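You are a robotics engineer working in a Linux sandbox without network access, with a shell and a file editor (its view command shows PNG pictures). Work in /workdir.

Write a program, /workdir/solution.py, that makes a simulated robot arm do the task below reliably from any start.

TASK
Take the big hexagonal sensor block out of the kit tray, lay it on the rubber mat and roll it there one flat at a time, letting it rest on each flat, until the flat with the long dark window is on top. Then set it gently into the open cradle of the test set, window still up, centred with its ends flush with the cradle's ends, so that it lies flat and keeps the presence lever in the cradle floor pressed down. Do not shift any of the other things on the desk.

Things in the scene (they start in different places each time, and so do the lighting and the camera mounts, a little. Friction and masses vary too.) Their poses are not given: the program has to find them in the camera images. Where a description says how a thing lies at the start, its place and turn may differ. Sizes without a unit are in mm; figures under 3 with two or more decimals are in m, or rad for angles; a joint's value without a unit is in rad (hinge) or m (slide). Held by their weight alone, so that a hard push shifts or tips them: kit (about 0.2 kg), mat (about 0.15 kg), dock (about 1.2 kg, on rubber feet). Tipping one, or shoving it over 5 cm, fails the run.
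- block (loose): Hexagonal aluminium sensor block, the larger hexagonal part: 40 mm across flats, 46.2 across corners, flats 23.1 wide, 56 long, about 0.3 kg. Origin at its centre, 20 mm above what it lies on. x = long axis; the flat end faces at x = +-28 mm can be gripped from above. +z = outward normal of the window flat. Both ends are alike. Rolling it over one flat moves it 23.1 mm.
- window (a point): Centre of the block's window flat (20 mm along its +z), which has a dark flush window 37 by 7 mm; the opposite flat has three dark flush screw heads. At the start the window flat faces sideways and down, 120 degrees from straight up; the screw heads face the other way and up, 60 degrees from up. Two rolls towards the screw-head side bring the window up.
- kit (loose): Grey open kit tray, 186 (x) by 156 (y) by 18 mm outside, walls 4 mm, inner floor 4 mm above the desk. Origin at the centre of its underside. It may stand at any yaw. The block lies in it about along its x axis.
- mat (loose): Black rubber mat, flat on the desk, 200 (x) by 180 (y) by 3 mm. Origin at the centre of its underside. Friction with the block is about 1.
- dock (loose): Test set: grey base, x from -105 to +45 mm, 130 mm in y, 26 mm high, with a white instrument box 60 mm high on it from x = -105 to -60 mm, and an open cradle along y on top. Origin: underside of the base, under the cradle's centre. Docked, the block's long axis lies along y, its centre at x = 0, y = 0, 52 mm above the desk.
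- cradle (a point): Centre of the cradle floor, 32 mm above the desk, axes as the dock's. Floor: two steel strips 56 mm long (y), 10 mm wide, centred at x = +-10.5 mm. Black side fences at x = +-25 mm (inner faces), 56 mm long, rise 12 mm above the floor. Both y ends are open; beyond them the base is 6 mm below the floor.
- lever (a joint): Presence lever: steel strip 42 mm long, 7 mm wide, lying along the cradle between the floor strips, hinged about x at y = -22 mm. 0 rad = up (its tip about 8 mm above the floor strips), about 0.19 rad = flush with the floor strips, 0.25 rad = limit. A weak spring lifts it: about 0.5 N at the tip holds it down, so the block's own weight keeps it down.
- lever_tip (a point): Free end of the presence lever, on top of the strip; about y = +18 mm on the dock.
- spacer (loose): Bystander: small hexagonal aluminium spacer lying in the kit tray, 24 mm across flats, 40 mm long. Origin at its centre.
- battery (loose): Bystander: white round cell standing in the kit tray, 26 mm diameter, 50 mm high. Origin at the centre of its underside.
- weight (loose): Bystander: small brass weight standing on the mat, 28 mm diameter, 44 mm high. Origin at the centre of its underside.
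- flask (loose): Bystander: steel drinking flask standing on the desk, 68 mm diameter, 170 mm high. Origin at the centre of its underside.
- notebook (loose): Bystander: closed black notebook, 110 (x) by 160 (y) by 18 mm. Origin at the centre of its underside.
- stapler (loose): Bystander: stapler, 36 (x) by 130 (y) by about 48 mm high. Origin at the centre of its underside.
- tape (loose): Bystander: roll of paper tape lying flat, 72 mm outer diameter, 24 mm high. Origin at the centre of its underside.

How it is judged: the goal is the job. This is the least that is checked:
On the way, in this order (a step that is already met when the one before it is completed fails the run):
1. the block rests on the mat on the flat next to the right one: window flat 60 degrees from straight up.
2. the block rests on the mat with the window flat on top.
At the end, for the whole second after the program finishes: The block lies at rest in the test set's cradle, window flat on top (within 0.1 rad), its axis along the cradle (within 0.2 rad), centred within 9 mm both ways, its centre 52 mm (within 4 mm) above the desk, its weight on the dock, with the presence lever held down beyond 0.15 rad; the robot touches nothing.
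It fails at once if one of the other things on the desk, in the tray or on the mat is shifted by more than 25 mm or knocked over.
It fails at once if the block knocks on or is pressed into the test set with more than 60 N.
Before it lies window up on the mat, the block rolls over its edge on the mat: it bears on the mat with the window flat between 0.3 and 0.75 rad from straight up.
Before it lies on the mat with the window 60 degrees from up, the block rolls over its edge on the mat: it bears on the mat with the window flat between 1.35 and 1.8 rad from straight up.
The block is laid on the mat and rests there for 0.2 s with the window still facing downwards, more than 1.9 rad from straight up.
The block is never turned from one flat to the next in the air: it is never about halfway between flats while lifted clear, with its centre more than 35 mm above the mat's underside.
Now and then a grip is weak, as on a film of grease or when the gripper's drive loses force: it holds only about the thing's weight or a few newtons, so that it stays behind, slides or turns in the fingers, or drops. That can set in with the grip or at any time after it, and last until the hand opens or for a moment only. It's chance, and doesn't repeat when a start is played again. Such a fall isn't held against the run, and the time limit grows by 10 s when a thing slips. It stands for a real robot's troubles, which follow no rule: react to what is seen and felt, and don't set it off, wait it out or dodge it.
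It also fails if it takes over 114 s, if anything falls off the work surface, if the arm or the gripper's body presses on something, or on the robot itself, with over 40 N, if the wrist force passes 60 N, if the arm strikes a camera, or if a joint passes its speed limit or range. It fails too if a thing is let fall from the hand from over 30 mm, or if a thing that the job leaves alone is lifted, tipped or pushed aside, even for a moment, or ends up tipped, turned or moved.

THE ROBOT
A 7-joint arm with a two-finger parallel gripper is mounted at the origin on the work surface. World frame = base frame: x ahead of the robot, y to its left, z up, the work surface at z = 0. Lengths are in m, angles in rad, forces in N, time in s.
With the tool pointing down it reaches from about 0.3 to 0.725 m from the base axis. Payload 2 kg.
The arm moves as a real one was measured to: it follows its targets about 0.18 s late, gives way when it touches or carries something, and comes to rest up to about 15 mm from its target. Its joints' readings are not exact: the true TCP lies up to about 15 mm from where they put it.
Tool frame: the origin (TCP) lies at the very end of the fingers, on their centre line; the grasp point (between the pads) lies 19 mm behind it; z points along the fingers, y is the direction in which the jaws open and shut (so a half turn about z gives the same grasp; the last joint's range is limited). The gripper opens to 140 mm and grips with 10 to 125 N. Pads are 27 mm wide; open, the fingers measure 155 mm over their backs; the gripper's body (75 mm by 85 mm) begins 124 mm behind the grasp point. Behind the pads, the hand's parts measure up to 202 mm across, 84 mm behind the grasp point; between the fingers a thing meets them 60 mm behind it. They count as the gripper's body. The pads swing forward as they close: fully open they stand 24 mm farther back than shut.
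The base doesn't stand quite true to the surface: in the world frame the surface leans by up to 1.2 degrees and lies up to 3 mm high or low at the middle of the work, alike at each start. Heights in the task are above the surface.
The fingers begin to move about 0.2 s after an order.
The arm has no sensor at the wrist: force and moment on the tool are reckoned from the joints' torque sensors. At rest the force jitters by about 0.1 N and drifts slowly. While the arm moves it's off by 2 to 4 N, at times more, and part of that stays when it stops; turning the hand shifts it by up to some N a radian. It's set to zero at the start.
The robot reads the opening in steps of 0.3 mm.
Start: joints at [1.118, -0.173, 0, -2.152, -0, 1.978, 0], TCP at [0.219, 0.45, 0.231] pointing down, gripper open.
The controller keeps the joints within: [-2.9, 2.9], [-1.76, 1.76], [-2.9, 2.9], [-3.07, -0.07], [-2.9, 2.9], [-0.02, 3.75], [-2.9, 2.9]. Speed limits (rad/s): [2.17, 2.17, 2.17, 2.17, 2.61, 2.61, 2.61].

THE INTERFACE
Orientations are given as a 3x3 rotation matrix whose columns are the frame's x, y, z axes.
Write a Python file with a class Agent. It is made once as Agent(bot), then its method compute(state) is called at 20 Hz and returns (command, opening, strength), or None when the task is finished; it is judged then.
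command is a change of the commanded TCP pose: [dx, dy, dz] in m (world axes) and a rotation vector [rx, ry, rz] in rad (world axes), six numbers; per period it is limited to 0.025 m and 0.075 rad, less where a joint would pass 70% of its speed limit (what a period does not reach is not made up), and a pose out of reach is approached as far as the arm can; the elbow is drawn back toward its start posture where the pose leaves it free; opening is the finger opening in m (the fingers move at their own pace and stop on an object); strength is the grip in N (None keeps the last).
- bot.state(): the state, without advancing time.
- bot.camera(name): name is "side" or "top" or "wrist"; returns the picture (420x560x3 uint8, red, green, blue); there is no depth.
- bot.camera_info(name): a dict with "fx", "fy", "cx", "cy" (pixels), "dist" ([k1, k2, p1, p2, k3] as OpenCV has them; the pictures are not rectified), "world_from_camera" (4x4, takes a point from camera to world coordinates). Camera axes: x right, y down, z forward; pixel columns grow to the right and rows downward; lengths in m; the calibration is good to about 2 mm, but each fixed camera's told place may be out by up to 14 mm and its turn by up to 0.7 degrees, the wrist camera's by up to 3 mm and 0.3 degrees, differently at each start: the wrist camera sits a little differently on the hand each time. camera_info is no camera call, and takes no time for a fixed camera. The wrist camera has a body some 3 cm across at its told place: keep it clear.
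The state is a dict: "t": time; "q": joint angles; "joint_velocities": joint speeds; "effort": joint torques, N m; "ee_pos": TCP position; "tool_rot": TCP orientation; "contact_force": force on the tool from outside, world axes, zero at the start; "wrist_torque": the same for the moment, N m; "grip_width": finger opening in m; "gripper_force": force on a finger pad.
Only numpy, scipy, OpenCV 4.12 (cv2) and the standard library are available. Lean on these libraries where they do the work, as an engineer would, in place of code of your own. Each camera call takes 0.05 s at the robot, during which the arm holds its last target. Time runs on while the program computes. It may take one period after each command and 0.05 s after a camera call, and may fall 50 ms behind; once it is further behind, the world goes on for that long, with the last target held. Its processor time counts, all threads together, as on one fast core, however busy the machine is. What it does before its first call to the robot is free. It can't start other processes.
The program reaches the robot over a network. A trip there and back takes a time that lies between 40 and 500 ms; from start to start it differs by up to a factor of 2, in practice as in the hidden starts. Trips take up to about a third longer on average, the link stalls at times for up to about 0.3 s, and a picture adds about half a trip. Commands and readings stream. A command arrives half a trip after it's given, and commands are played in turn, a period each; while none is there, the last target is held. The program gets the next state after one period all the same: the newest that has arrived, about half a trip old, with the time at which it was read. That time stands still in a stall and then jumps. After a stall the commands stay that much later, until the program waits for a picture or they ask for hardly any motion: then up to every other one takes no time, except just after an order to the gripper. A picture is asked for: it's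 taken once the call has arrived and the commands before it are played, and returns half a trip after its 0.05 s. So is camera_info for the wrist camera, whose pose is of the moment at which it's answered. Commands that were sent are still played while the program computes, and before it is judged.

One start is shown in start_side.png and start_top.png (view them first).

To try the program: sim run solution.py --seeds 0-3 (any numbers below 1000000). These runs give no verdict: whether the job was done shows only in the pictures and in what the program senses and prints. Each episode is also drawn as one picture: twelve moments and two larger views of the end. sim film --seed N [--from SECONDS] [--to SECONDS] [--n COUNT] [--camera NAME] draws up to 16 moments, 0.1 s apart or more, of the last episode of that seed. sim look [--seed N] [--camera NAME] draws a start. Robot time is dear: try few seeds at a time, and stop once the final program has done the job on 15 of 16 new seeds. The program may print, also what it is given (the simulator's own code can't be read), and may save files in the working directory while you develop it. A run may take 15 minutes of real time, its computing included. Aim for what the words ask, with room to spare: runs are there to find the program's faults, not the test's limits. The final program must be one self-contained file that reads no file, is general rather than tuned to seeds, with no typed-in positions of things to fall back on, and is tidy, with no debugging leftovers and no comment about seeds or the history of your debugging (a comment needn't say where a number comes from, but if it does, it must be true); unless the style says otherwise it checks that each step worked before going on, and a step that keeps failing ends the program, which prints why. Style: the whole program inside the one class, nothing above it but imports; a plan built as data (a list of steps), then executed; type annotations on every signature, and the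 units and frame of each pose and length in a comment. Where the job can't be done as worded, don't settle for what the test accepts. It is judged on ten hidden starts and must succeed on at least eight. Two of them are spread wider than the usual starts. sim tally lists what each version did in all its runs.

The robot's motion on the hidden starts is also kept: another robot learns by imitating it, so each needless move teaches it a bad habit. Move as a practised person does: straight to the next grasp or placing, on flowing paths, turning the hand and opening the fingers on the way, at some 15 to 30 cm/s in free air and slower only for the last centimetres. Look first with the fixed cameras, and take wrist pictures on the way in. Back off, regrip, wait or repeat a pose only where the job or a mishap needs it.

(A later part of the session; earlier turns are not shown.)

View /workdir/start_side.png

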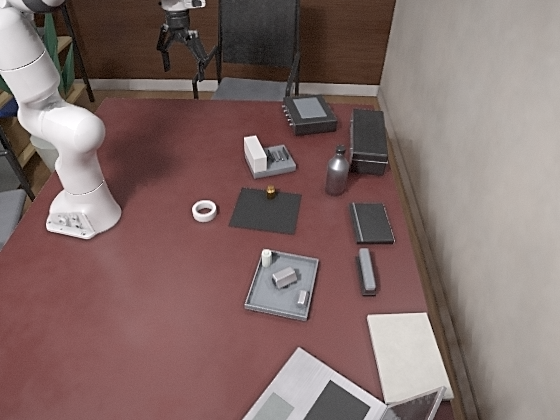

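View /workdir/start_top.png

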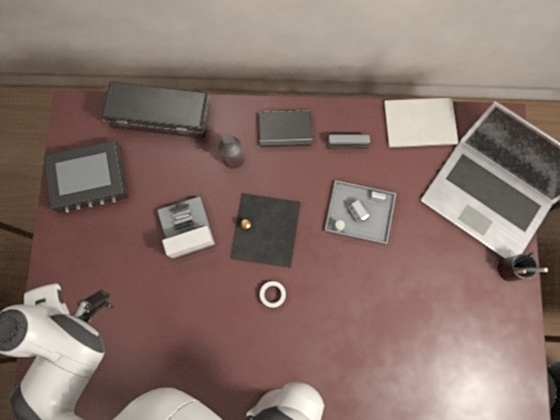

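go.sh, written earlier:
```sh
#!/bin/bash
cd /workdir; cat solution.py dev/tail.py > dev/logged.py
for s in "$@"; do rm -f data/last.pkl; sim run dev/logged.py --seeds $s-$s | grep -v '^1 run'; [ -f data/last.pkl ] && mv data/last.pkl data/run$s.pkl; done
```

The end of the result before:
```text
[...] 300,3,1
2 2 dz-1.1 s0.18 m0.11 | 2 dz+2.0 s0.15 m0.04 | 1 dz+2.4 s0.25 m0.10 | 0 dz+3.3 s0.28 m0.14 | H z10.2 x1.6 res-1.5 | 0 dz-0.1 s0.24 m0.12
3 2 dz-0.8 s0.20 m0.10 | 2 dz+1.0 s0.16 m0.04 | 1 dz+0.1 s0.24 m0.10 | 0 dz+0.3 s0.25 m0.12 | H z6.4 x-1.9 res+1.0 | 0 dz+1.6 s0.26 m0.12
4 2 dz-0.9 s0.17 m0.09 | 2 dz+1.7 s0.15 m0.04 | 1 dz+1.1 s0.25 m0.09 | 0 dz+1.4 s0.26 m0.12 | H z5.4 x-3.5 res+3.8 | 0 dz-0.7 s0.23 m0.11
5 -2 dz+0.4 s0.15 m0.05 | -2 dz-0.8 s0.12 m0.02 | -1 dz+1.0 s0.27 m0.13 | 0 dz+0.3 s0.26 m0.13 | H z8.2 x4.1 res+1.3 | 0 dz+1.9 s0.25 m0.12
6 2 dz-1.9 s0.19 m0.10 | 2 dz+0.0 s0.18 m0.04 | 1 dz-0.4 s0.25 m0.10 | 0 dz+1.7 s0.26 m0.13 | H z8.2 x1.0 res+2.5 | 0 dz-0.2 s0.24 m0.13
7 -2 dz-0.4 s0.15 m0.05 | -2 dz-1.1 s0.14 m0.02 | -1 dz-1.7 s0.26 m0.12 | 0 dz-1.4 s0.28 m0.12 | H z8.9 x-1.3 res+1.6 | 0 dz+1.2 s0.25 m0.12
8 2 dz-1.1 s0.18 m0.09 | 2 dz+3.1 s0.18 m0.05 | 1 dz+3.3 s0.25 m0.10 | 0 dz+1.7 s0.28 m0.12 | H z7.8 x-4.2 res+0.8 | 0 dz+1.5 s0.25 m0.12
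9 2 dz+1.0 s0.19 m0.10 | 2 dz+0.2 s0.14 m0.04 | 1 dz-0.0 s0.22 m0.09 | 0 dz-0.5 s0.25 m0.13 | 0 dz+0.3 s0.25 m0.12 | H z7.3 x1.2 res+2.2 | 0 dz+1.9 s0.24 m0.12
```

```bash
cd /workdir; PYTHONPATH=dev python3 - <<'E'
from ed import *
rep("\nimport os;KZ,KH,WIN=eval(os.environ.get('P','500,1,1'))\n\nclass Agent:","\n\nclass Agent:")
rep("KZ * (poses[..., 2] - self._floor(poses) - self.APOTHEM) ** 2","0.0005 * ((poses[..., 2] - self._floor(poses) - self.APOTHEM) / 0.001) ** 2")
rep("return KH * off[..., 2]","return off[..., 2]")
rep("if WIN: block, _","block, _")
save()
E
cat > dev/t_roll.py <<'E'
from common import *
import itertools
for s in sys.argv[1:]:
    log=pickle.load(open(f'data/run{s}.pkl','rb'))[0]
    for k,g in itertools.groupby(enumerate(log),lambda x:x[1]['where'] in('roll','roll/follow','roll/await')):
        g=list(g)
        if not k: continue
        i0=g[0][0];j=i0-1
        while log[j]['opening']<.05: j-=1
        base=np.median([l['contact_force'][2] for l in log[j-6:j+3]]);L=[l for _,l in g]
        h=L[0]['hand'];way=-np.sign(h[4]);a=np.array([l['hand'][4]*way for l in L]);F=np.array([l['contact_force'] for l in L])
        bins=[np.mean(F[(a>x)&(a<x+.15),2])-base for x in np.arange(-.525,.5,.15)]
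        e=L[-1]['hand']-L[-1]['target']
        print(s,'r%.2f dir %+.2f'%(np.hypot(*h[:2]),(h[3]+(way<0)*np.pi-np.arctan2(h[1],h[0])+np.pi)%(2*np.pi)-np.pi),'base %.1f'%base,np.round(bins,1),'Fh max %.0f'%np.linalg.norm(F[:,:2],axis=1).max(),'T %.1f'%(L[-1]['t']-L[0]['t']),'err',(e*1e3).round(0))
E
python3 dev/t_roll.py 5 6 7 8 9 2>/dev/null
```

```text
5 r0.49 dir -0.81 base 0.5 [2.7 0.1 0.5 1.4 1.6 3.7 7.5] Fh max 5 T 2.7 err [-10.  -3.  -3.  -4. -26.]
5 r0.51 dir -0.74 base 0.6 [-0.6 -0.4 -0.3  1.5  4.3  4.6  7.8] Fh max 5 T 2.6 err [-11.  -6.  -1.  -2. -39.]
6 r0.66 dir +1.42 base -0.2 [-0.6  3.7  4.9  3.8  4.9  6.2  7.9] Fh max 9 T 2.3 err [ 5.  3.  3.  8. 36.]
6 r0.66 dir +1.39 base -0.6 [2.5 4.9 3.7 2.7 3.4 4.3 7.5] Fh max 8 T 2.4 err [-1.  8. -1.  2. 51.]
7 r0.62 dir +1.27 base 0.9 [5.  4.3 4.  2.2 3.8 4.3 6. ] Fh max 6 T 2.2 err [  4.   6.   1.   6. -49.]
7 r0.62 dir +1.26 base -0.9 [4.8 7.  4.6 4.  5.  5.2 7.6] Fh max 6 T 2.2 err [  2.   2.   3.   5. -43.]
8 r0.53 dir -2.55 base 1.9 [2.8 5.6 7.1 9.3 9.4 7.8 7.8] Fh max 11 T 2.6 err [ 2.  5.  4. -1. 19.]
8 r0.51 dir -2.55 base -0.7 [ 5.7  8.6 10.  11.  12.5  8.7  9. ] Fh max 10 T 2.4 err [ 2.  4.  3. -1. 23.]
9 r0.43 dir -2.02 base -1.1 [2.5 7.6 7.4 6.8 6.8 7.1 3. ] Fh max 6 T 2.4 err [-2.  2. -1.  0. 30.]
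9 r0.43 dir -1.97 base -0.9 [3.9 7.6 7.8 7.6 7.  6.1 3.1] Fh max 7 T 2.5 err [-4. -0. -1.  2. 31.]
```

```bash
cd /workdir; PYTHONPATH=dev python3 - <<'E'
from ed import *
rep("        self.lift = -self.PRESS\n","        self.lift = -self.PRESS * (1.2 + 0.6 * self._outwards(self.block, way))  # the arm eases off as it stretches\n")
rep('''        best = np.argmax(np.minimum(room, 0.035) + 0.05 * room - 0.003 * turning)
''','''        outwards = self._outwards(spots, -np.sign(self._turns(self.block)))
        best = np.argmax(np.minimum(room, 0.035) + 0.05 * room - 0.003 * turning - 0.008 * outwards * (outwards + 0.5))
''')
rep('with room to roll it, and with little turning of the hand."""','with room to roll it, across the arm, and with little turning of the hand."""')
rep('''    def _clearance(''','''    def _outwards(self, blocks: np.ndarray, way: float) -> np.ndarray:
        """Cosine between the direction away from the base and that of a roll towards `way` * x."""
        return way * np.cos(blocks[..., 3] - np.arctan2(blocks[..., 1], blocks[..., 0]))

    def _clearance(''')
between("    def _find_block","    def _grip(",'''    def _find_block(self) -> Motion:
        """Brings the hand over where the block is thought to be and finds it with the wrist camera."""
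        self.opening = self.OPEN
        back = 0.0  # m by which to stand back for a wider view
        for _ in range(5):
            expected = self.block = self._facing(self.block, self._reachable_yaw(self.block, self.target[3]))
            yield from self._follow(self._route(self._shifted(self._level(expected, self.LOOK), (0.015 + back, 0, back))))
            view = yield from self._wrist_view()
            if self._place(expected) == "tray":
                self._see_tray(view)
            self._see_block(view, 0.12 + back / 2 if self.astray else 0.03, np.pi / 2)
            if self.seen and not back and np.linalg.norm((self.block - expected)[:2]) < 0.05:
                return
            self.astray = True
            back = 0.0 if self.seen else min(back + 0.06, 0.12)
        raise self.Stop("the block cannot be found")

''')
rep("        self.in_hand = np.eye(4) ","        self.astray = False      # whether it may lie well away from where it is thought to be\n        self.in_hand = np.eye(4) ")
rep("self.opening, self.touching, self.seen = self.LENGTH - 0.02, True, False","self.opening, self.touching = self.LENGTH - 0.02, True\n        self.seen, self.astray = False, True")
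s_=None
import ed
ed.s=ed.s.replace("0.021, 0.3)","0.03, 0.3)")
rep("def _see_block(self, view: View, reach: float, turn: float) -> bool:","def _see_block(self, view: View, reach: float, turn: float) -> None:")
rep("        return self.seen\n","")
save()
E
cat > dev/t_plan.py <<'E'
from common import *
mount=None
v=pickle.load(open('data/seed0.pkl','rb'))
for s in range(24):
    d=pickle.load(open(f'data/seed{s}.pkl','rb'));A=Agent(Fake(d['st']));A.mount=np.linalg.inv(A._tool())@v['wrist_i']['world_from_camera']
    A._see_desk(A._view(d['top'],d['top_i']),A._view(d['side'],d['side_i']))
    A.block=A._facing(A.block,A._reachable_yaw(A.block,A.target[3]));A.target=A._grasp(A.block,0);g=A.target.copy()
    A.holding=True;A.state=dict(A.state,grip_width=.054)
    t=time.process_time();sp=A._choose_spot(2);t1=time.process_time();p=A._route(A._grasp(sp,0)+[0,0,.014,0,0]);t2=time.process_time()
    room=A._roll_room(sp[None],2)[0];way=-np.sign(A._turns(A.block))
    e=A._shifted(A._level(sp,sp[2]),(way*2*A.SIDE,0,0));A.target=A._grasp(e,0)
    ab=A._shifted(A._level(A.dock,A.LOOK),(.02,0,0));ab[3]=A._reachable_yaw(A.dock,A.dock[3]);p2=A._route(ab)
    f=lambda p:'gap %.0f zmax %.0f len %.2f/%.2f'%(A._clearance(p,.054).min()*1e3,p[:,2].max()*1e3,np.linalg.norm(np.diff(p[:,:2],axis=0),axis=1).sum(),np.linalg.norm((p[0]-p[-1])[:2]))
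    print(s,'yaws %.1f %.1f %.1f'%(g[3],sp[3],ab[3]),'room %.0f out %.2f'%(room*1e3,A._outwards(sp,way)),'|',f(p),'|',f(p2),'| grasp gap %.0f dock gap %.0f'%(A._clearance(g,.082)*1e3,A._clearance(A._grasp(A._seat(),0),.082)*1e3),'cpu %.3f %.3f'%(t1-t,t2-t1))
E
python3 dev/t_plan.py
cat > dev/t_wide.py <<'E'
from common import *
rng=np.random.default_rng(0)
for s in sys.argv[1:]:
    log,views,matches,events=pickle.load(open(f'data/run{s}.pkl','rb'))
    A=Agent(Fake(log[0]));o=[];ms=[];m0=A._match
    def m(*a,**k):
        r=m0(*a,**k);ms.append(r[1]);return r
    A._match=m
    for i in (2,len(views)-3):
        v=views[i];V=A._view(v['rgb'],v['info']);A.state=v['st']
        for k,p in v['prior'].items(): setattr(A,k,p.copy())
        if i==2: A._see_tray(V)
        A._see_block(V,.03,.3);true=A.block.copy()
        for k in range(3):
            A.block=true+[*rng.uniform(-.1,.1,2),0,rng.uniform(-1.5,1.5),A.FLAT];t=time.process_time();A._see_block(V,.12,np.pi/2)
            o.append('%.2f(%.0f)'%(ms[-1],np.linalg.norm((A.block-true)[:3])*1e3))
        # block painted out
        rgb=v['rgb'].copy();F=A._frames(true);P=np.array([[.025*np.sin(a),y,.025*np.cos(a),1] for a in np.arange(6)*A.FLAT+A.FLAT/2 for y in(-.031,.031)])@(V.projection@F).T
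        mask=np.zeros(rgb.shape[:2],np.uint8);cv2.fillConvexPoly(mask,cv2.convexHull((P[:,:2]/P[:,2:]).astype(np.int32)),255)
        A.block=true.copy();A._see_block(A._view(cv2.inpaint(rgb,cv2.dilate(mask,None),5,0),v['info']),.15,np.pi/2);o.append('none:%.2f |'%ms[-1])
    print(s,*o,'cpu %.2f'%(time.process_time()-t))
E
python3 dev/t_wide.py 2 3 4 5 6 7 8 9
```

```text
0 yaws 0.9 1.0 0.2 room 23 out -0.54 | gap 47 zmax 115 len 0.22/0.22 | gap 59 zmax 115 len 0.30/0.30 | grasp gap 134 dock gap 28 cpu 0.027 0.010
1 yaws 0.8 -0.8 -0.1 room 26 out -0.59 | gap 54 zmax 115 len 0.31/0.31 | gap 44 zmax 115 len 0.28/0.28 | grasp gap 368 dock gap 28 cpu 0.028 0.010
2 yaws 2.2 0.8 -0.5 room 41 out -0.56 | gap 50 zmax 115 len 0.46/0.46 | gap 57 zmax 115 len 0.24/0.24 | grasp gap 281 dock gap 28 cpu 0.026 0.010
3 yaws -1.1 -0.7 -0.4 room 22 out -0.86 | gap 50 zmax 115 len 0.33/0.33 | gap 35 zmax 115 len 0.42/0.42 | grasp gap 370 dock gap 28 cpu 0.024 0.010
4 yaws -0.4 -1.0 -0.3 room 23 out -0.60 | gap 64 zmax 115 len 0.35/0.35 | gap 29 zmax 115 len 0.26/0.26 | grasp gap 154 dock gap 28 cpu 0.031 0.014
5 yaws 0.2 0.9 -0.5 room 34 out 0.66 | gap 92 zmax 115 len 0.30/0.30 | gap 47 zmax 115 len 0.29/0.29 | grasp gap 309 dock gap 28 cpu 0.034 0.009
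6 yaws -0.5 1.0 -0.2 room 18 out -0.56 | gap 35 zmax 115 len 0.33/0.33 | gap 59 zmax 115 len 0.35/0.35 | grasp gap 309 dock gap 28 cpu 0.032 0.012
7 yaws -0.7 1.1 0.3 room 22 out 0.30 | gap 76 zmax 115 len 0.25/0.25 | gap 29 zmax 115 len 0.35/0.35 | grasp gap 267 dock gap 28 cpu 0.028 0.013
8 yaws 0.3 -1.0 -0.1 room 33 out -0.74 | gap 63 zmax 115 len 0.47/0.47 | gap 41 zmax 115 len 0.21/0.21 | grasp gap 239 dock gap 28 cpu 0.034 0.012
9 yaws 1.4 1.4 0.4 room 32 out -0.43 | gap 61 zmax 115 len 0.39/0.39 | gap 41 zmax 115 len 0.35/0.33 | grasp gap 324 dock gap 28 cpu 0.034 0.014
10 yaws 0.2 -1.2 0.3 room 20 out 0.17 | gap 26 zmax 115 len 0.30/0.30 | gap 59 zmax 115 len 0.35/0.35 | grasp gap 166 dock gap 28 cpu 0.024 0.009
11 yaws -1.7 0.6 0.3 room 27 out -0.69 | gap 47 zmax 115 len 0.29/0.29 | gap 50 zmax 115 len 0.50/0.49 | grasp gap 184 dock gap 28 cpu 0.023 0.011
12 yaws 1.0 1.7 -0.4 room 35 out -0.06 | gap 70 zmax 115 len 0.47/0.47 | gap 52 zmax 115 len 0.21/0.21 | grasp gap 535 dock gap 28 cpu 0.032 0.010
13 yaws 0.2 -1.5 -0.5 room 33 out -0.07 | gap 68 zmax 115 len 0.31/0.31 | gap 59 zmax 115 len 0.32/0.32 | grasp gap 288 dock gap 28 cpu 0.026 0.010
14 yaws 1.2 1.5 0.2 room 30 out 0.12 | gap 81 zmax 115 len 0.30/0.30 | gap 57 zmax 115 len 0.38/0.38 | grasp gap 289 dock gap 28 cpu 0.026 0.010
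15 yaws 1.8 1.8 -0.2 room 24 out 0.21 | gap 44 zmax 115 len 0.34/0.34 | gap 59 zmax 115 len 0.17/0.17 | grasp gap 150 dock gap 28 cpu 0.026 0.010
16 yaws -0.1 -0.9 0.2 room 34 out -0.74 | gap 67 zmax 115 len 0.40/0.40 | gap 49 zmax 115 len 0.22/0.22 | grasp gap 188 dock gap 28 cpu 0.026 0.010
17 yaws 0.8 1.5 0.1 room 26 out -0.11 | gap 74 zmax 115 len 0.48/0.48 | gap 42 zmax 115 len 0.29/0.29 | grasp gap 215 dock gap 28 cpu 0.023 0.008
18 yaws -1.0 -1.0 0.1 room 20 out 0.37 | gap 26 zmax 115 len 0.36/0.36 | gap 50 zmax 115 len 0.33/0.32 | grasp gap 330 dock gap 28 cpu 0.024 0.009
19 yaws 0.3 1.1 0.0 room 25 out 0.29 | gap 78 zmax 115 len 0.21/0.21 | gap 33 zmax 115 len 0.28/0.28 | grasp gap 237 dock gap 28 cpu 0.022 0.008
20 yaws -1.6 0.9 0.5 room 25 out -0.56 | gap 32 zmax 115 len 0.31/0.31 | gap 46 zmax 155 len 0.33/0.31 | grasp gap 326 dock gap 28 cpu 0.023 0.008
21 yaws 2.4 1.4 -0.4 room 22 out 0.04 | gap 28 zmax 115 len 0.41/0.41 | gap 59 zmax 115 len 0.29/0.29 | grasp gap 136 dock gap 28 cpu 0.025 0.008
22 yaws -0.4 1.6 0.3 room 18 out -0.18 | gap 43 zmax 115 len 0.29/0.29 | gap 58 zmax 115 len 0.26/0.26 | grasp gap 273 dock gap 28 cpu 0.023 0.010
23 yaws 0.9 1.7 0.3 room 23 out -0.09 | gap 74 zmax 115 len 0.19/0.19 | gap 29 zmax 115 len 0.28/0.28 | grasp gap 238 dock gap 28 cpu 0.028 0.009
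2 0.17(0) 0.17(0) 0.17(1) none:0.07 | 0.23(0) 0.23(0) 0.23(0) none:0.06 | cpu 0.37
3 0.18(0) 0.18(0) 0.18(0) none:0.09 | 0.25(0) 0.25(1) 0.25(0) none:0.08 | cpu 0.34
4 0.16(0) 0.16(0) 0.16(0) none:0.07 | 0.21(0) 0.21(1) 0.21(0) none:0.04 | cpu 0.32
5 0.06(77) 0.13(1) 0.13(0) none:0.05 | 0.23(0) 0.23(0) 0.23(0) none:0.02 | cpu 0.32
6 0.17(1) 0.16(1) 0.16(1) none:0.04 | 0.23(0) 0.23(0) 0.23(0) none:0.06 | cpu 0.34
7 0.13(0) 0.13(0) 0.13(0) none:0.05 | 0.23(0) 0.23(0) 0.23(0) none:0.05 | cpu 0.37
8 0.17(0) 0.17(0) 0.17(1) none:0.07 | 0.23(0) 0.23(0) 0.23(0) none:0.06 | cpu 0.39
9 0.18(1) 0.18(0) 0.18(1) none:0.05 | 0.22(0) 0.22(0) 0.22(0) none:-0.01 | cpu 0.34
```

```bash
cd /workdir; PYTHONPATH=dev python3 - <<'E'
from ed import *
rep('''            room += [self._clearance(hands, self.OPEN), self._margin(hands, self.mat, self.MAT_HALF) - 0.025,
                     0.75 - reach, reach - 0.33, (2.0 - twist) * 0.15]
''','''            room += [self._clearance(hands, self.OPEN) - 0.006, 0.75 - reach, reach - 0.33, (2.0 - twist) * 0.15]
            for side in (-0.02, 0.02):  # near the ends of the edge that the block rolls over
                corner = hands[:, :2] + heading * np.sign(lean) * self.SIDE / 2 + side * heading[:, ::-1] * (-1, 1)
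                room.append(self._margin(corner, self.mat, self.MAT_HALF))
''')
rep("(0.05, 0.05, 0, 1.8, 0), (0.0125, 0.0125, 1, 0.2, 1)","(0.06, 0.06, 0, 1.8, 0), (0.012, 0.012, 1, 0.2, 1)")
rep("self.seen = score > 0.08","self.seen = score > (0.105 if turn > 1 else 0.08)")
rep("gaps[0]))[:200]]","gaps[0]))[:400]]")
save()
s=open('dev/tail.py').read()
s=s.replace("        super().__init__(bot)","        import os\n        s.fault=open('/workdir/data/fault.txt').read().split() if os.path.exists('/workdir/data/fault.txt') else None;s.fn=0\n        super().__init__(bot)")
s=s.replace("        elif len(s.log)%100==0 and False: pass\n","""        if r and s.fault and (s.fn>=int(s.fault[1]) or s.log[-1]['where'].startswith(s.fault[0])):
            s.fn+=1
            if 0<=s.fn-int(s.fault[1])<4: r=(r[0],.064,r[2])
""")
open('dev/tail.py','w').write(s)
E
python3 dev/t_plan.py | cut -c1-45 | paste - - -
echo "lay_on_mat/follow 14" > data/fault.txt; dev/go.sh 10; echo "lay_in_cradle/follow 22" > data/fault.txt; dev/go.sh 11;  echo "lay_in_cradle/wrist 2" > data/fault.txt; dev/go.sh 12; rm data/fault.txt
```

```text
0 yaws 0.9 0.4 0.2 room 24 out -0.89 | gap 49	1 yaws 0.8 1.2 -0.1 room 22 out -0.54 | gap 4	2 yaws 2.2 0.8 -0.5 room 36 out -0.56 | gap 5
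3 yaws -1.1 -1.3 -0.4 room 21 out -0.43 | gap	4 yaws -0.4 -1.2 -0.3 room 25 out -0.44 | gap	5 yaws 0.2 -1.3 -0.5 room 29 out 0.14 | gap 5
6 yaws -0.5 -1.0 -0.2 room 16 out -0.59 | gap	7 yaws -0.7 -1.7 0.3 room 23 out -0.01 | gap 	8 yaws 0.3 -1.0 -0.1 room 34 out -0.74 | gap 
9 yaws 1.4 1.6 0.4 room 32 out -0.24 | gap 58	10 yaws 0.2 1.6 0.3 room 20 out 0.09 | gap 73	11 yaws -1.7 -1.4 0.3 room 24 out -0.44 | gap
12 yaws 1.0 1.7 -0.4 room 31 out -0.08 | gap 	13 yaws 0.2 -1.5 -0.5 room 32 out -0.05 | gap	14 yaws 1.2 1.5 0.2 room 30 out 0.10 | gap 87
15 yaws 1.8 1.6 -0.2 room 22 out 0.05 | gap 4	16 yaws -0.1 -0.9 0.2 room 36 out -0.74 | gap	17 yaws 0.8 1.1 0.1 room 24 out 0.25 | gap 63
18 yaws -1.0 -1.2 0.1 room 20 out 0.18 | gap 	19 yaws 0.3 1.1 0.0 room 22 out 0.28 | gap 81	20 yaws -1.6 0.9 0.5 room 27 out -0.54 | gap 
21 yaws 2.4 1.4 -0.4 room 25 out 0.06 | gap 4	22 yaws -0.4 1.6 0.3 room 19 out -0.16 | gap 	23 yaws 0.9 1.7 0.3 room 26 out -0.11 | gap 8
seed 10: stopped at 15.96 s: the force at the wrist passed 60 N (15.96 s, 0.62 s of it while the program computed)
  peaks (forces smoothed over 0.04 s; joint_speed as a share of its limit): {'wrist_N': 60.12, 'joint_speed': 0.45}
  printed:
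      6.7 s  mishap: the block slipped out of the fingers
seed 10 drawn, picture: /workdir/pics/film_37_10.png
seed 11: ran (53.35 s, 0.38 s of it while the program computed)
  peaks (forces smoothed over 0.04 s; joint_speed as a share of its limit): {'wrist_N': 10.88, 'joint_speed': 0.48}
  printed:
     13.0 s  done: lay the block on the mat
     19.0 s  done: roll it to the flat next to the right one
     24.6 s  done: roll it window up
     27.1 s  mishap: the block slipped out of the fingers
     51.3 s  done: set it into the cradle
        END rel [-2.4 -2.1  1.7] yaw -0.005
seed 11 drawn, picture: /workdir/pics/film_38_11.png
seed 12: ran (58.37 s, 0.47 s of it while the program computed)
  peaks (forces smoothed over 0.04 s; joint_speed as a share of its limit): {'wrist_N': 11.63, 'joint_speed': 0.46}
  printed:
     15.3 s  done: lay the block on the mat
     21.3 s  done: roll it to the flat next to the right one
     27.3 s  done: roll it window up
     31.4 s  mishap: the block is not seen in the hand
     56.1 s  done: set it into the cradle
        END rel [ 3.8 -1.8  1.5] yaw 0.015
seed 12 drawn, picture: /workdir/pics/film_39_12.png
```

```bash
cd /workdir; ls data/fault.txt 2>&1; sim film --seed 10 --from 6 --to 15.9 --n 16 --camera wrist;  sim film --seed 10 --from 6 --to 15.9 --n 12 --camera side; python3 dev/show.py 11 | cut -c1-140 | grep -v "^ *[0-9]\.\|^1[0-9]\.\|^2[0-4]\."
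```

```text
ls: cannot access 'data/fault.txt': No such file or directory
picture: /workdir/pics/part_0_10.png
picture: /workdir/pics/part_1_10.png
2 5.9 tray [ 0.4221 -0.352   0.0114  3.0265  0.    ] 0.36 d [ 12.8 -12.2  11.4  10.3   0. ]
2 5.9 block [ 0.4067 -0.3535  0.0349 -1.7382  2.0944] 0.16 d [ 16.5  -8.5  10.9 -18.9   0. ]
3 13.0 block [ 0.5293 -0.151   0.028  -1.4088  2.0944] 0.17 d [-2.3  2.5 -1.2 -7.9  0. ]
4 19.0 block [ 0.5297 -0.1274  0.027  -1.4183  1.0472] 0.24 d [ -4.7  -1.9  -5.7 -22.1   0. ]
5 24.6 block [ 0.5323 -0.1031  0.0293 -1.4222  0.    ] 0.24 d [ -1.5   1.5   5.3 -13.2   0. ]
6 29.2 block [ 0.5405  0.1056  0.0246 -0.6187 -1.0472] 0.18 d [   -0.1    33.7  -106.5   143.4 -1048.9]
7 36.2 block [ 0.5224 -0.113   0.0324 -1.3825 -1.0472] 0.24 d [ 3.6  3.9  0.5 -4.   0. ]
8 41.3 block [ 0.5231 -0.1372  0.031  -1.3751  0.    ] 0.24 d [ 5.3  0.5  4.3 12.   0. ]
9 46.1 block [ 0.5526  0.3419  0.1221  0.3272 -0.0025] 0.21 d [ 5.3 -3.  -1.   0.   1.3]
9 46.1 window [ 0.552   0.3416  0.1231  0.3272 -0.0025] 0.61 d [ 21.7   4.8 111.7 -13.1  -2.5]
Traceback (most recent call last):
  File "/workdir/dev/show.py", line 10, in <module>
    ims.append(crop(A,V,[(n,p)],{'block':70,'tray':150,'dock':110,'cradle':60}[n],360))
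                                ~~~~~~~~~~~~~~~~~~~~~~~~~~~~~~~~~~~~~~~~~~~~~~^^^
KeyError: 'window'
```

View /workdir/pics/part_0_10.png

View /workdir/pics/part_1_10.png

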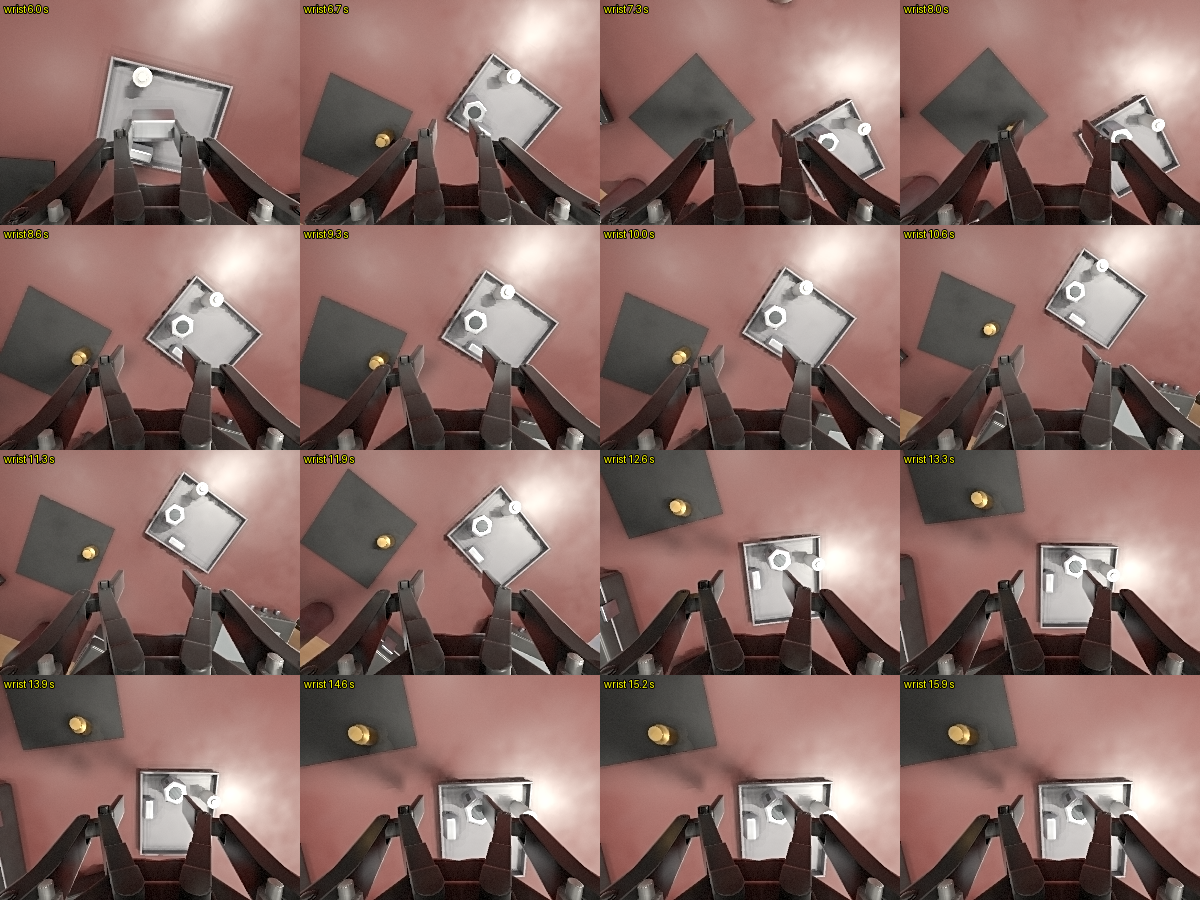

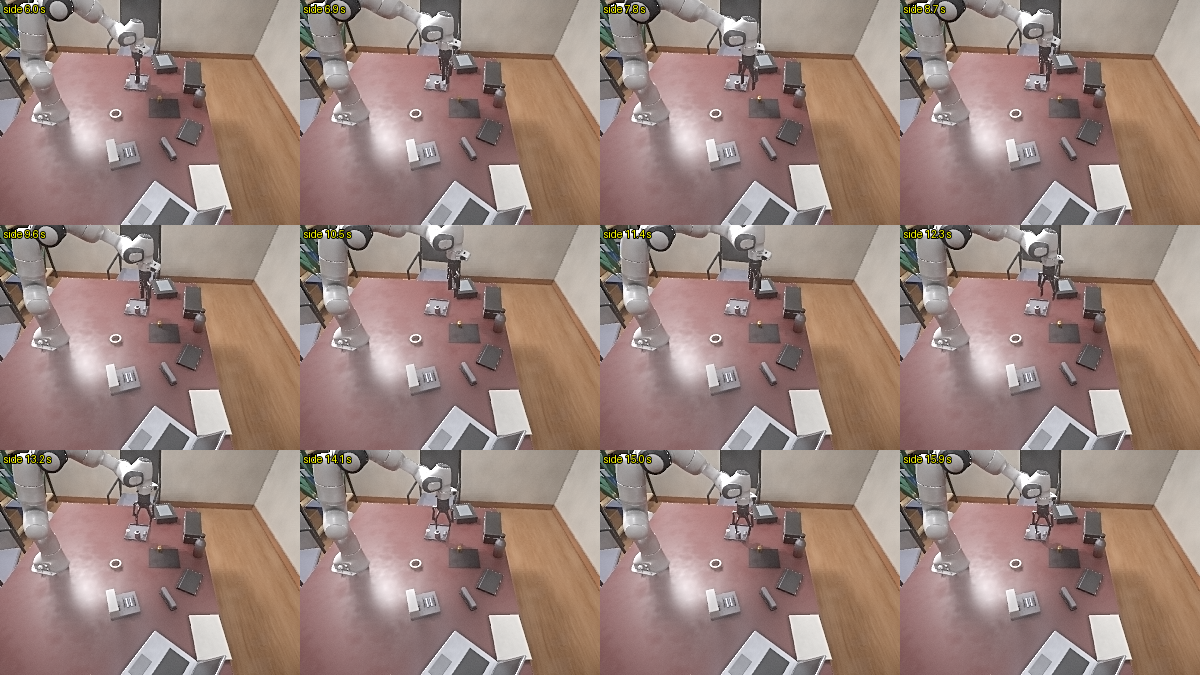

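```bash
cd /workdir; sed -i "s/'cradle':60}/'cradle':60,'window':60}/; s/if n=='block' else/if n in('block','window') else/" dev/show.py
PYTHONPATH=dev python3 - <<'E'
from ed import *
rep('''            "window": window,
''','''            "window": window,
            "marks": window + screws,
''')
save()
s=open('dev/t_wide.py').read()
s=s.replace("ms.append(r[1]);return r","ms.append('%.2f/%.2f'%(r[1],A._score(a[0],'marks',r[0][None],.0009)[0]));return r").replace("'%.2f(%.0f)'","'%s(%.0f)'").replace("none:%.2f","none:%s").replace("range(3):","range(1):")
open('dev/t_wide.py','w').write(s)
E
python3 dev/t_wide.py 2 3 4 5 6 7 8 9 11 12; python3 dev/show.py 12 | grep -v "^ *[0-9]\.\|^1[0-9]\.\|^2[0-8]\." | cut -c1-135
```

View /workdir/m.png

```text
2 0.17/0.24(1) none:0.07/0.10 | 0.23/0.35(0) none:0.05/0.13 | cpu 0.39
3 0.18/0.24(0) none:0.07/0.17 | 0.25/0.36(0) none:0.08/0.15 | cpu 0.38
4 0.16/0.24(0) none:0.07/0.21 | 0.21/0.36(1) none:0.05/0.07 | cpu 0.42
5 0.13/0.10(0) none:0.06/0.13 | 0.23/0.35(1) none:0.07/0.11 | cpu 0.40
6 0.17/0.25(0) none:0.05/0.11 | 0.23/0.35(0) none:0.06/0.16 | cpu 0.40
7 0.13/0.11(0) none:0.05/0.07 | 0.23/0.36(0) none:0.05/0.05 | cpu 0.45
8 0.09/0.22(78) none:0.07/0.15 | 0.23/0.36(0) none:0.06/0.05 | cpu 0.44
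9 0.05/0.12(38) none:0.05/0.14 | 0.22/0.34(0) none:0.03/0.13 | cpu 0.42
11 0.14/0.24(0) none:0.07/0.14 | 0.24/0.35(0) none:0.06/0.18 | cpu 0.43
12 0.16/0.14(0) none:0.07/0.17 | 0.25/0.36(0) none:0.01/0.05 | cpu 0.44
2 5.7 tray [ 0.4276 -0.3913  0.0161  1.3413  0.    ] 0.37 d [  4.1 -21.9  16.1   5.1   0. ]
2 5.7 block [ 0.4278 -0.3874  0.0408  0.972  -2.0944] 0.18 d [  2.9 -18.2  16.8 -33.    0. ]
3 15.3 block [ 0.6122  0.0921  0.0307 -1.2968 -2.0944] 0.14 d [2.2 1.  1.2 2.  0. ]
4 21.3 block [ 0.6172  0.0706  0.0306 -1.2968 -1.0472] 0.27 d [4.6 5.1 5.8 3.8 0. ]
5 27.3 block [ 0.6209  0.0458  0.0298 -1.2946  0.    ] 0.27 d [3.  0.3 7.2 2.6 0. ]
6 31.4 block [ 0.6013  0.3081  0.1058 -0.4078 -0.8542] 0.01 d [  12.4    7.5  -13.9    0.  -856.5]
6 31.4 window [ 0.6021  0.3077  0.1011 -0.4078 -0.8542] 0.24 d [  13.2    7.2  -18.6    0.  -856.5]
7 32.6 block [ 0.474   0.1983  0.0268 -0.5165 -1.0472] 0.16 d [ -114.9  -102.3   -92.9  -108.8 -1049.5]
8 34.7 block [ 0.4736  0.1968  0.0262 -0.5167 -1.0472] 0.22 d [-0.4 -1.5 -0.6 -0.2  0. ]
9 42.2 block [ 0.6093  0.0839  0.0317 -1.3136 -1.0472] 0.28 d [  0.8   5.7  -0.  -34.3   0. ]
10 48.0 block [ 0.6132  0.0595  0.0313 -1.3016  0.    ] 0.26 d [ 2.3  3.1  4.9 13.1  0. ]
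11 51.8 block [ 0.5933  0.298   0.1165 -0.4077 -0.0042] 0.21 d [ 4.8 -2.4 -3.2  0.   1.5]
11 51.8 window [ 0.5922  0.2982  0.1195 -0.4077 -0.0042] 0.63 d [ 3.8 -2.2 -0.1  0.   1.5]
11 51.8 dock [ 0.5784  0.3161  0.0017 -0.3911  0.    ] 0.48 d [  3.8   7.5 -14.4   3.8   0. ]
11 51.8 cradle [ 0.5785  0.316   0.0017 -0.3911  0.    ] 0.55 d [  3.9   7.5 -14.4   3.8   0. ]
12 56.1 block [ 0.5813  0.3129  0.0552 -0.376   0.    ] 0.27 d [ 0.8 -0.   0.1 10.4 13.6]
30.52 lay_in_cradle/wrist_view/await             [ 0.5931  0.3009  0.115  -0.3949  0.    ] [ -21.  -37.   -1. -137.   -2.] [-1.3  0.  -
30.98 let_go                                     [ 0.5931  0.3009  0.115  -0.3949  0.    ] [ 4. -1.  4. -2. -8.] [-2.6  1.4 -3.9] 54.1 
32.02 find_block/follow                          [ 0.5945  0.3     0.115  -0.3968  0.    ] [ 3. -2.  3.  2. -9.] [-3.4  1.3  2.6] 72.9 
33.86 find_block/wrist_view/await                [ 0.4871  0.1909  0.115  -0.5165  0.    ] [46. 38. -2. 32. 15.] [0.7 2.6 0.7] 81.9 0
34.31 grip/follow                                [ 0.4866  0.1911  0.1133 -0.5165  0.    ] [ 2.  2. -1.  1.  6.] [-2.7  1.7 -0.1] 81.9 
35.67 grip/await                                 [ 0.4736  0.1968  0.0172 -0.5167  0.    ] [-0. -1. 50. -2.  0.] [-3.2  1.5  1.7] 81.9 
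35.92 grip                                       [ 0.4736  0.1968  0.0172 -0.5167  0.    ] [-3. -1. 11. -3.  2.] [-2.4  2.3  0.1] 81.9 
36.62 lay_on_mat/follow                          [ 0.4736  0.1968  0.019  -0.5167  0.    ] [-1.  0. -2. -2. -1.] [-1.5  1.  -2.4] 54.1 
38.57 lay_on_mat/set_down                        [ 0.6103  0.0799  0.0333 -1.2966 -0.0008] [-8. -6. 51. 27. -5.] [-3.4  0.3  0. ] 54.1 
39.72 lay_on_mat/rest_on_mat/let_go              [ 0.6103  0.0799  0.0227 -1.2966 -0.0008] [-2. -1. -0. 17.  5.] [-3.   1.6  3.1] 54.1 
40.26 lay_on_mat/rest_on_mat/follow              [ 0.6103  0.0798  0.023  -1.2964 -0.0065] [-2.  0. -0. -9. 12.] [-3.3  0.5  1.3] 70.0 
41.30 lay_on_mat/rest_on_mat/wrist_view/await    [ 0.6098  0.0739  0.0239 -1.2793 -0.5236] [  3.   9.   7. -19. 176.] [0.3 1.8 1.6] 81.
41.71 roll/grip/follow                           [ 0.6099  0.0749  0.0239 -1.2851 -0.5236] [ 1. -2. -2. -8.  4.] [-1.6  1.5  2.2] 81.9 
42.40 roll/grip                                  [ 0.6104  0.0796  0.0239 -1.3136 -0.5236] [ 1. -7. -2. 21.  4.] [-4.6  3.4 -0.3] 81.9 
43.09 roll                                       [ 0.6105  0.0795  0.024  -1.3136 -0.5178] [  2.  -3.   4.   5. -14.] [-1.8 -0.  -1.9] 
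45.05 roll/await                                 [ 0.6141  0.066   0.0239 -1.3112  0.5236] [  -3.   -8.   -3.   -9. -193.] [0.4 3.7 3.8
45.45 roll/rest_on_mat/let_go                    [ 0.6141  0.066   0.0239 -1.3112  0.5236] [ -3. -10.  -6.  -3. -36.] [-1.7  1.6  6.1] 
45.99 roll/rest_on_mat/follow                    [ 0.6141  0.0659  0.0242 -1.3113  0.5178] [ -3.  -9.  -7.   2. -15.] [-2.3  2.  -0.5] 
47.05 roll/rest_on_mat/wrist_view/await          [ 0.611   0.0564  0.0174 -1.3146  0.    ] [ 11.  11.  10.  10. 190.] [-0.4  0.1 -0.3] 
47.45 grip/follow                                [ 0.6115  0.0572  0.0186 -1.3114  0.    ] [ 1. -2. -1. -9. 18.] [-3.1  1.1  2. ] 81.9 
48.16 grip                                       [ 0.6132  0.0595  0.0223 -1.3016  0.    ] [ -1.  -4.  -5. -19.  18.] [-1.2  2.3  0.1] 
48.92 lay_in_cradle/follow                       [ 0.6132  0.0595  0.024  -1.3016  0.    ] [ 1. -0. -1. -0.  9.] [-2.9  1.1 -2.4] 54.1 
50.92 lay_in_cradle/wrist_view/await             [ 0.5931  0.3009  0.115  -0.3949  0.    ] [ -22.  -36.   -0. -141.   -3.] [-2.2  2.1 -
51.38 lay_in_cradle/follow                       [ 0.5923  0.3017  0.1137 -0.3942  0.0002] [ 2. -4. -1. -4. -3.] [-2.2  1.1 -4.2] 54.1 
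52.53 lay_in_cradle/await                        [ 0.5797  0.3156  0.0588 -0.3819  0.0031] [ 6. -8. 40.  0. -3.] [-1.   0.9 -1.9] 54.1 
52.78 lay_in_cradle/set_down                     [ 0.5797  0.3156  0.0577 -0.3819  0.0031] [ 0. -1. 11.  6. -1.] [-1.4  3.5 -2.8] 54.1 
54.02 lay_in_cradle/let_go                       [ 0.5797  0.3156  0.0483 -0.3819  0.0031] [  2.  -3.  -0.   5. -14.] [-0.6 -0.1  3.4] 
54.59 lay_in_cradle/follow                       [ 0.5797  0.3156  0.05   -0.3819  0.003 ] [ 0.  0. -2. -8. -4.] [-1.7  0.6  1.5] 74.2 
55.23 lay_in_cradle/wrist_view/await             [ 0.5797  0.3156  0.115  -0.3819  0.    ] [  1.   4. -53. -21.  14.] [-3.3  0.6 -1.6] 
55.63                                            [ 0.5797  0.3156  0.115  -0.3819  0.    ] [ 2.  4.  3. -2. 13.] [-1.1  2.7  1.1] 81.9
```

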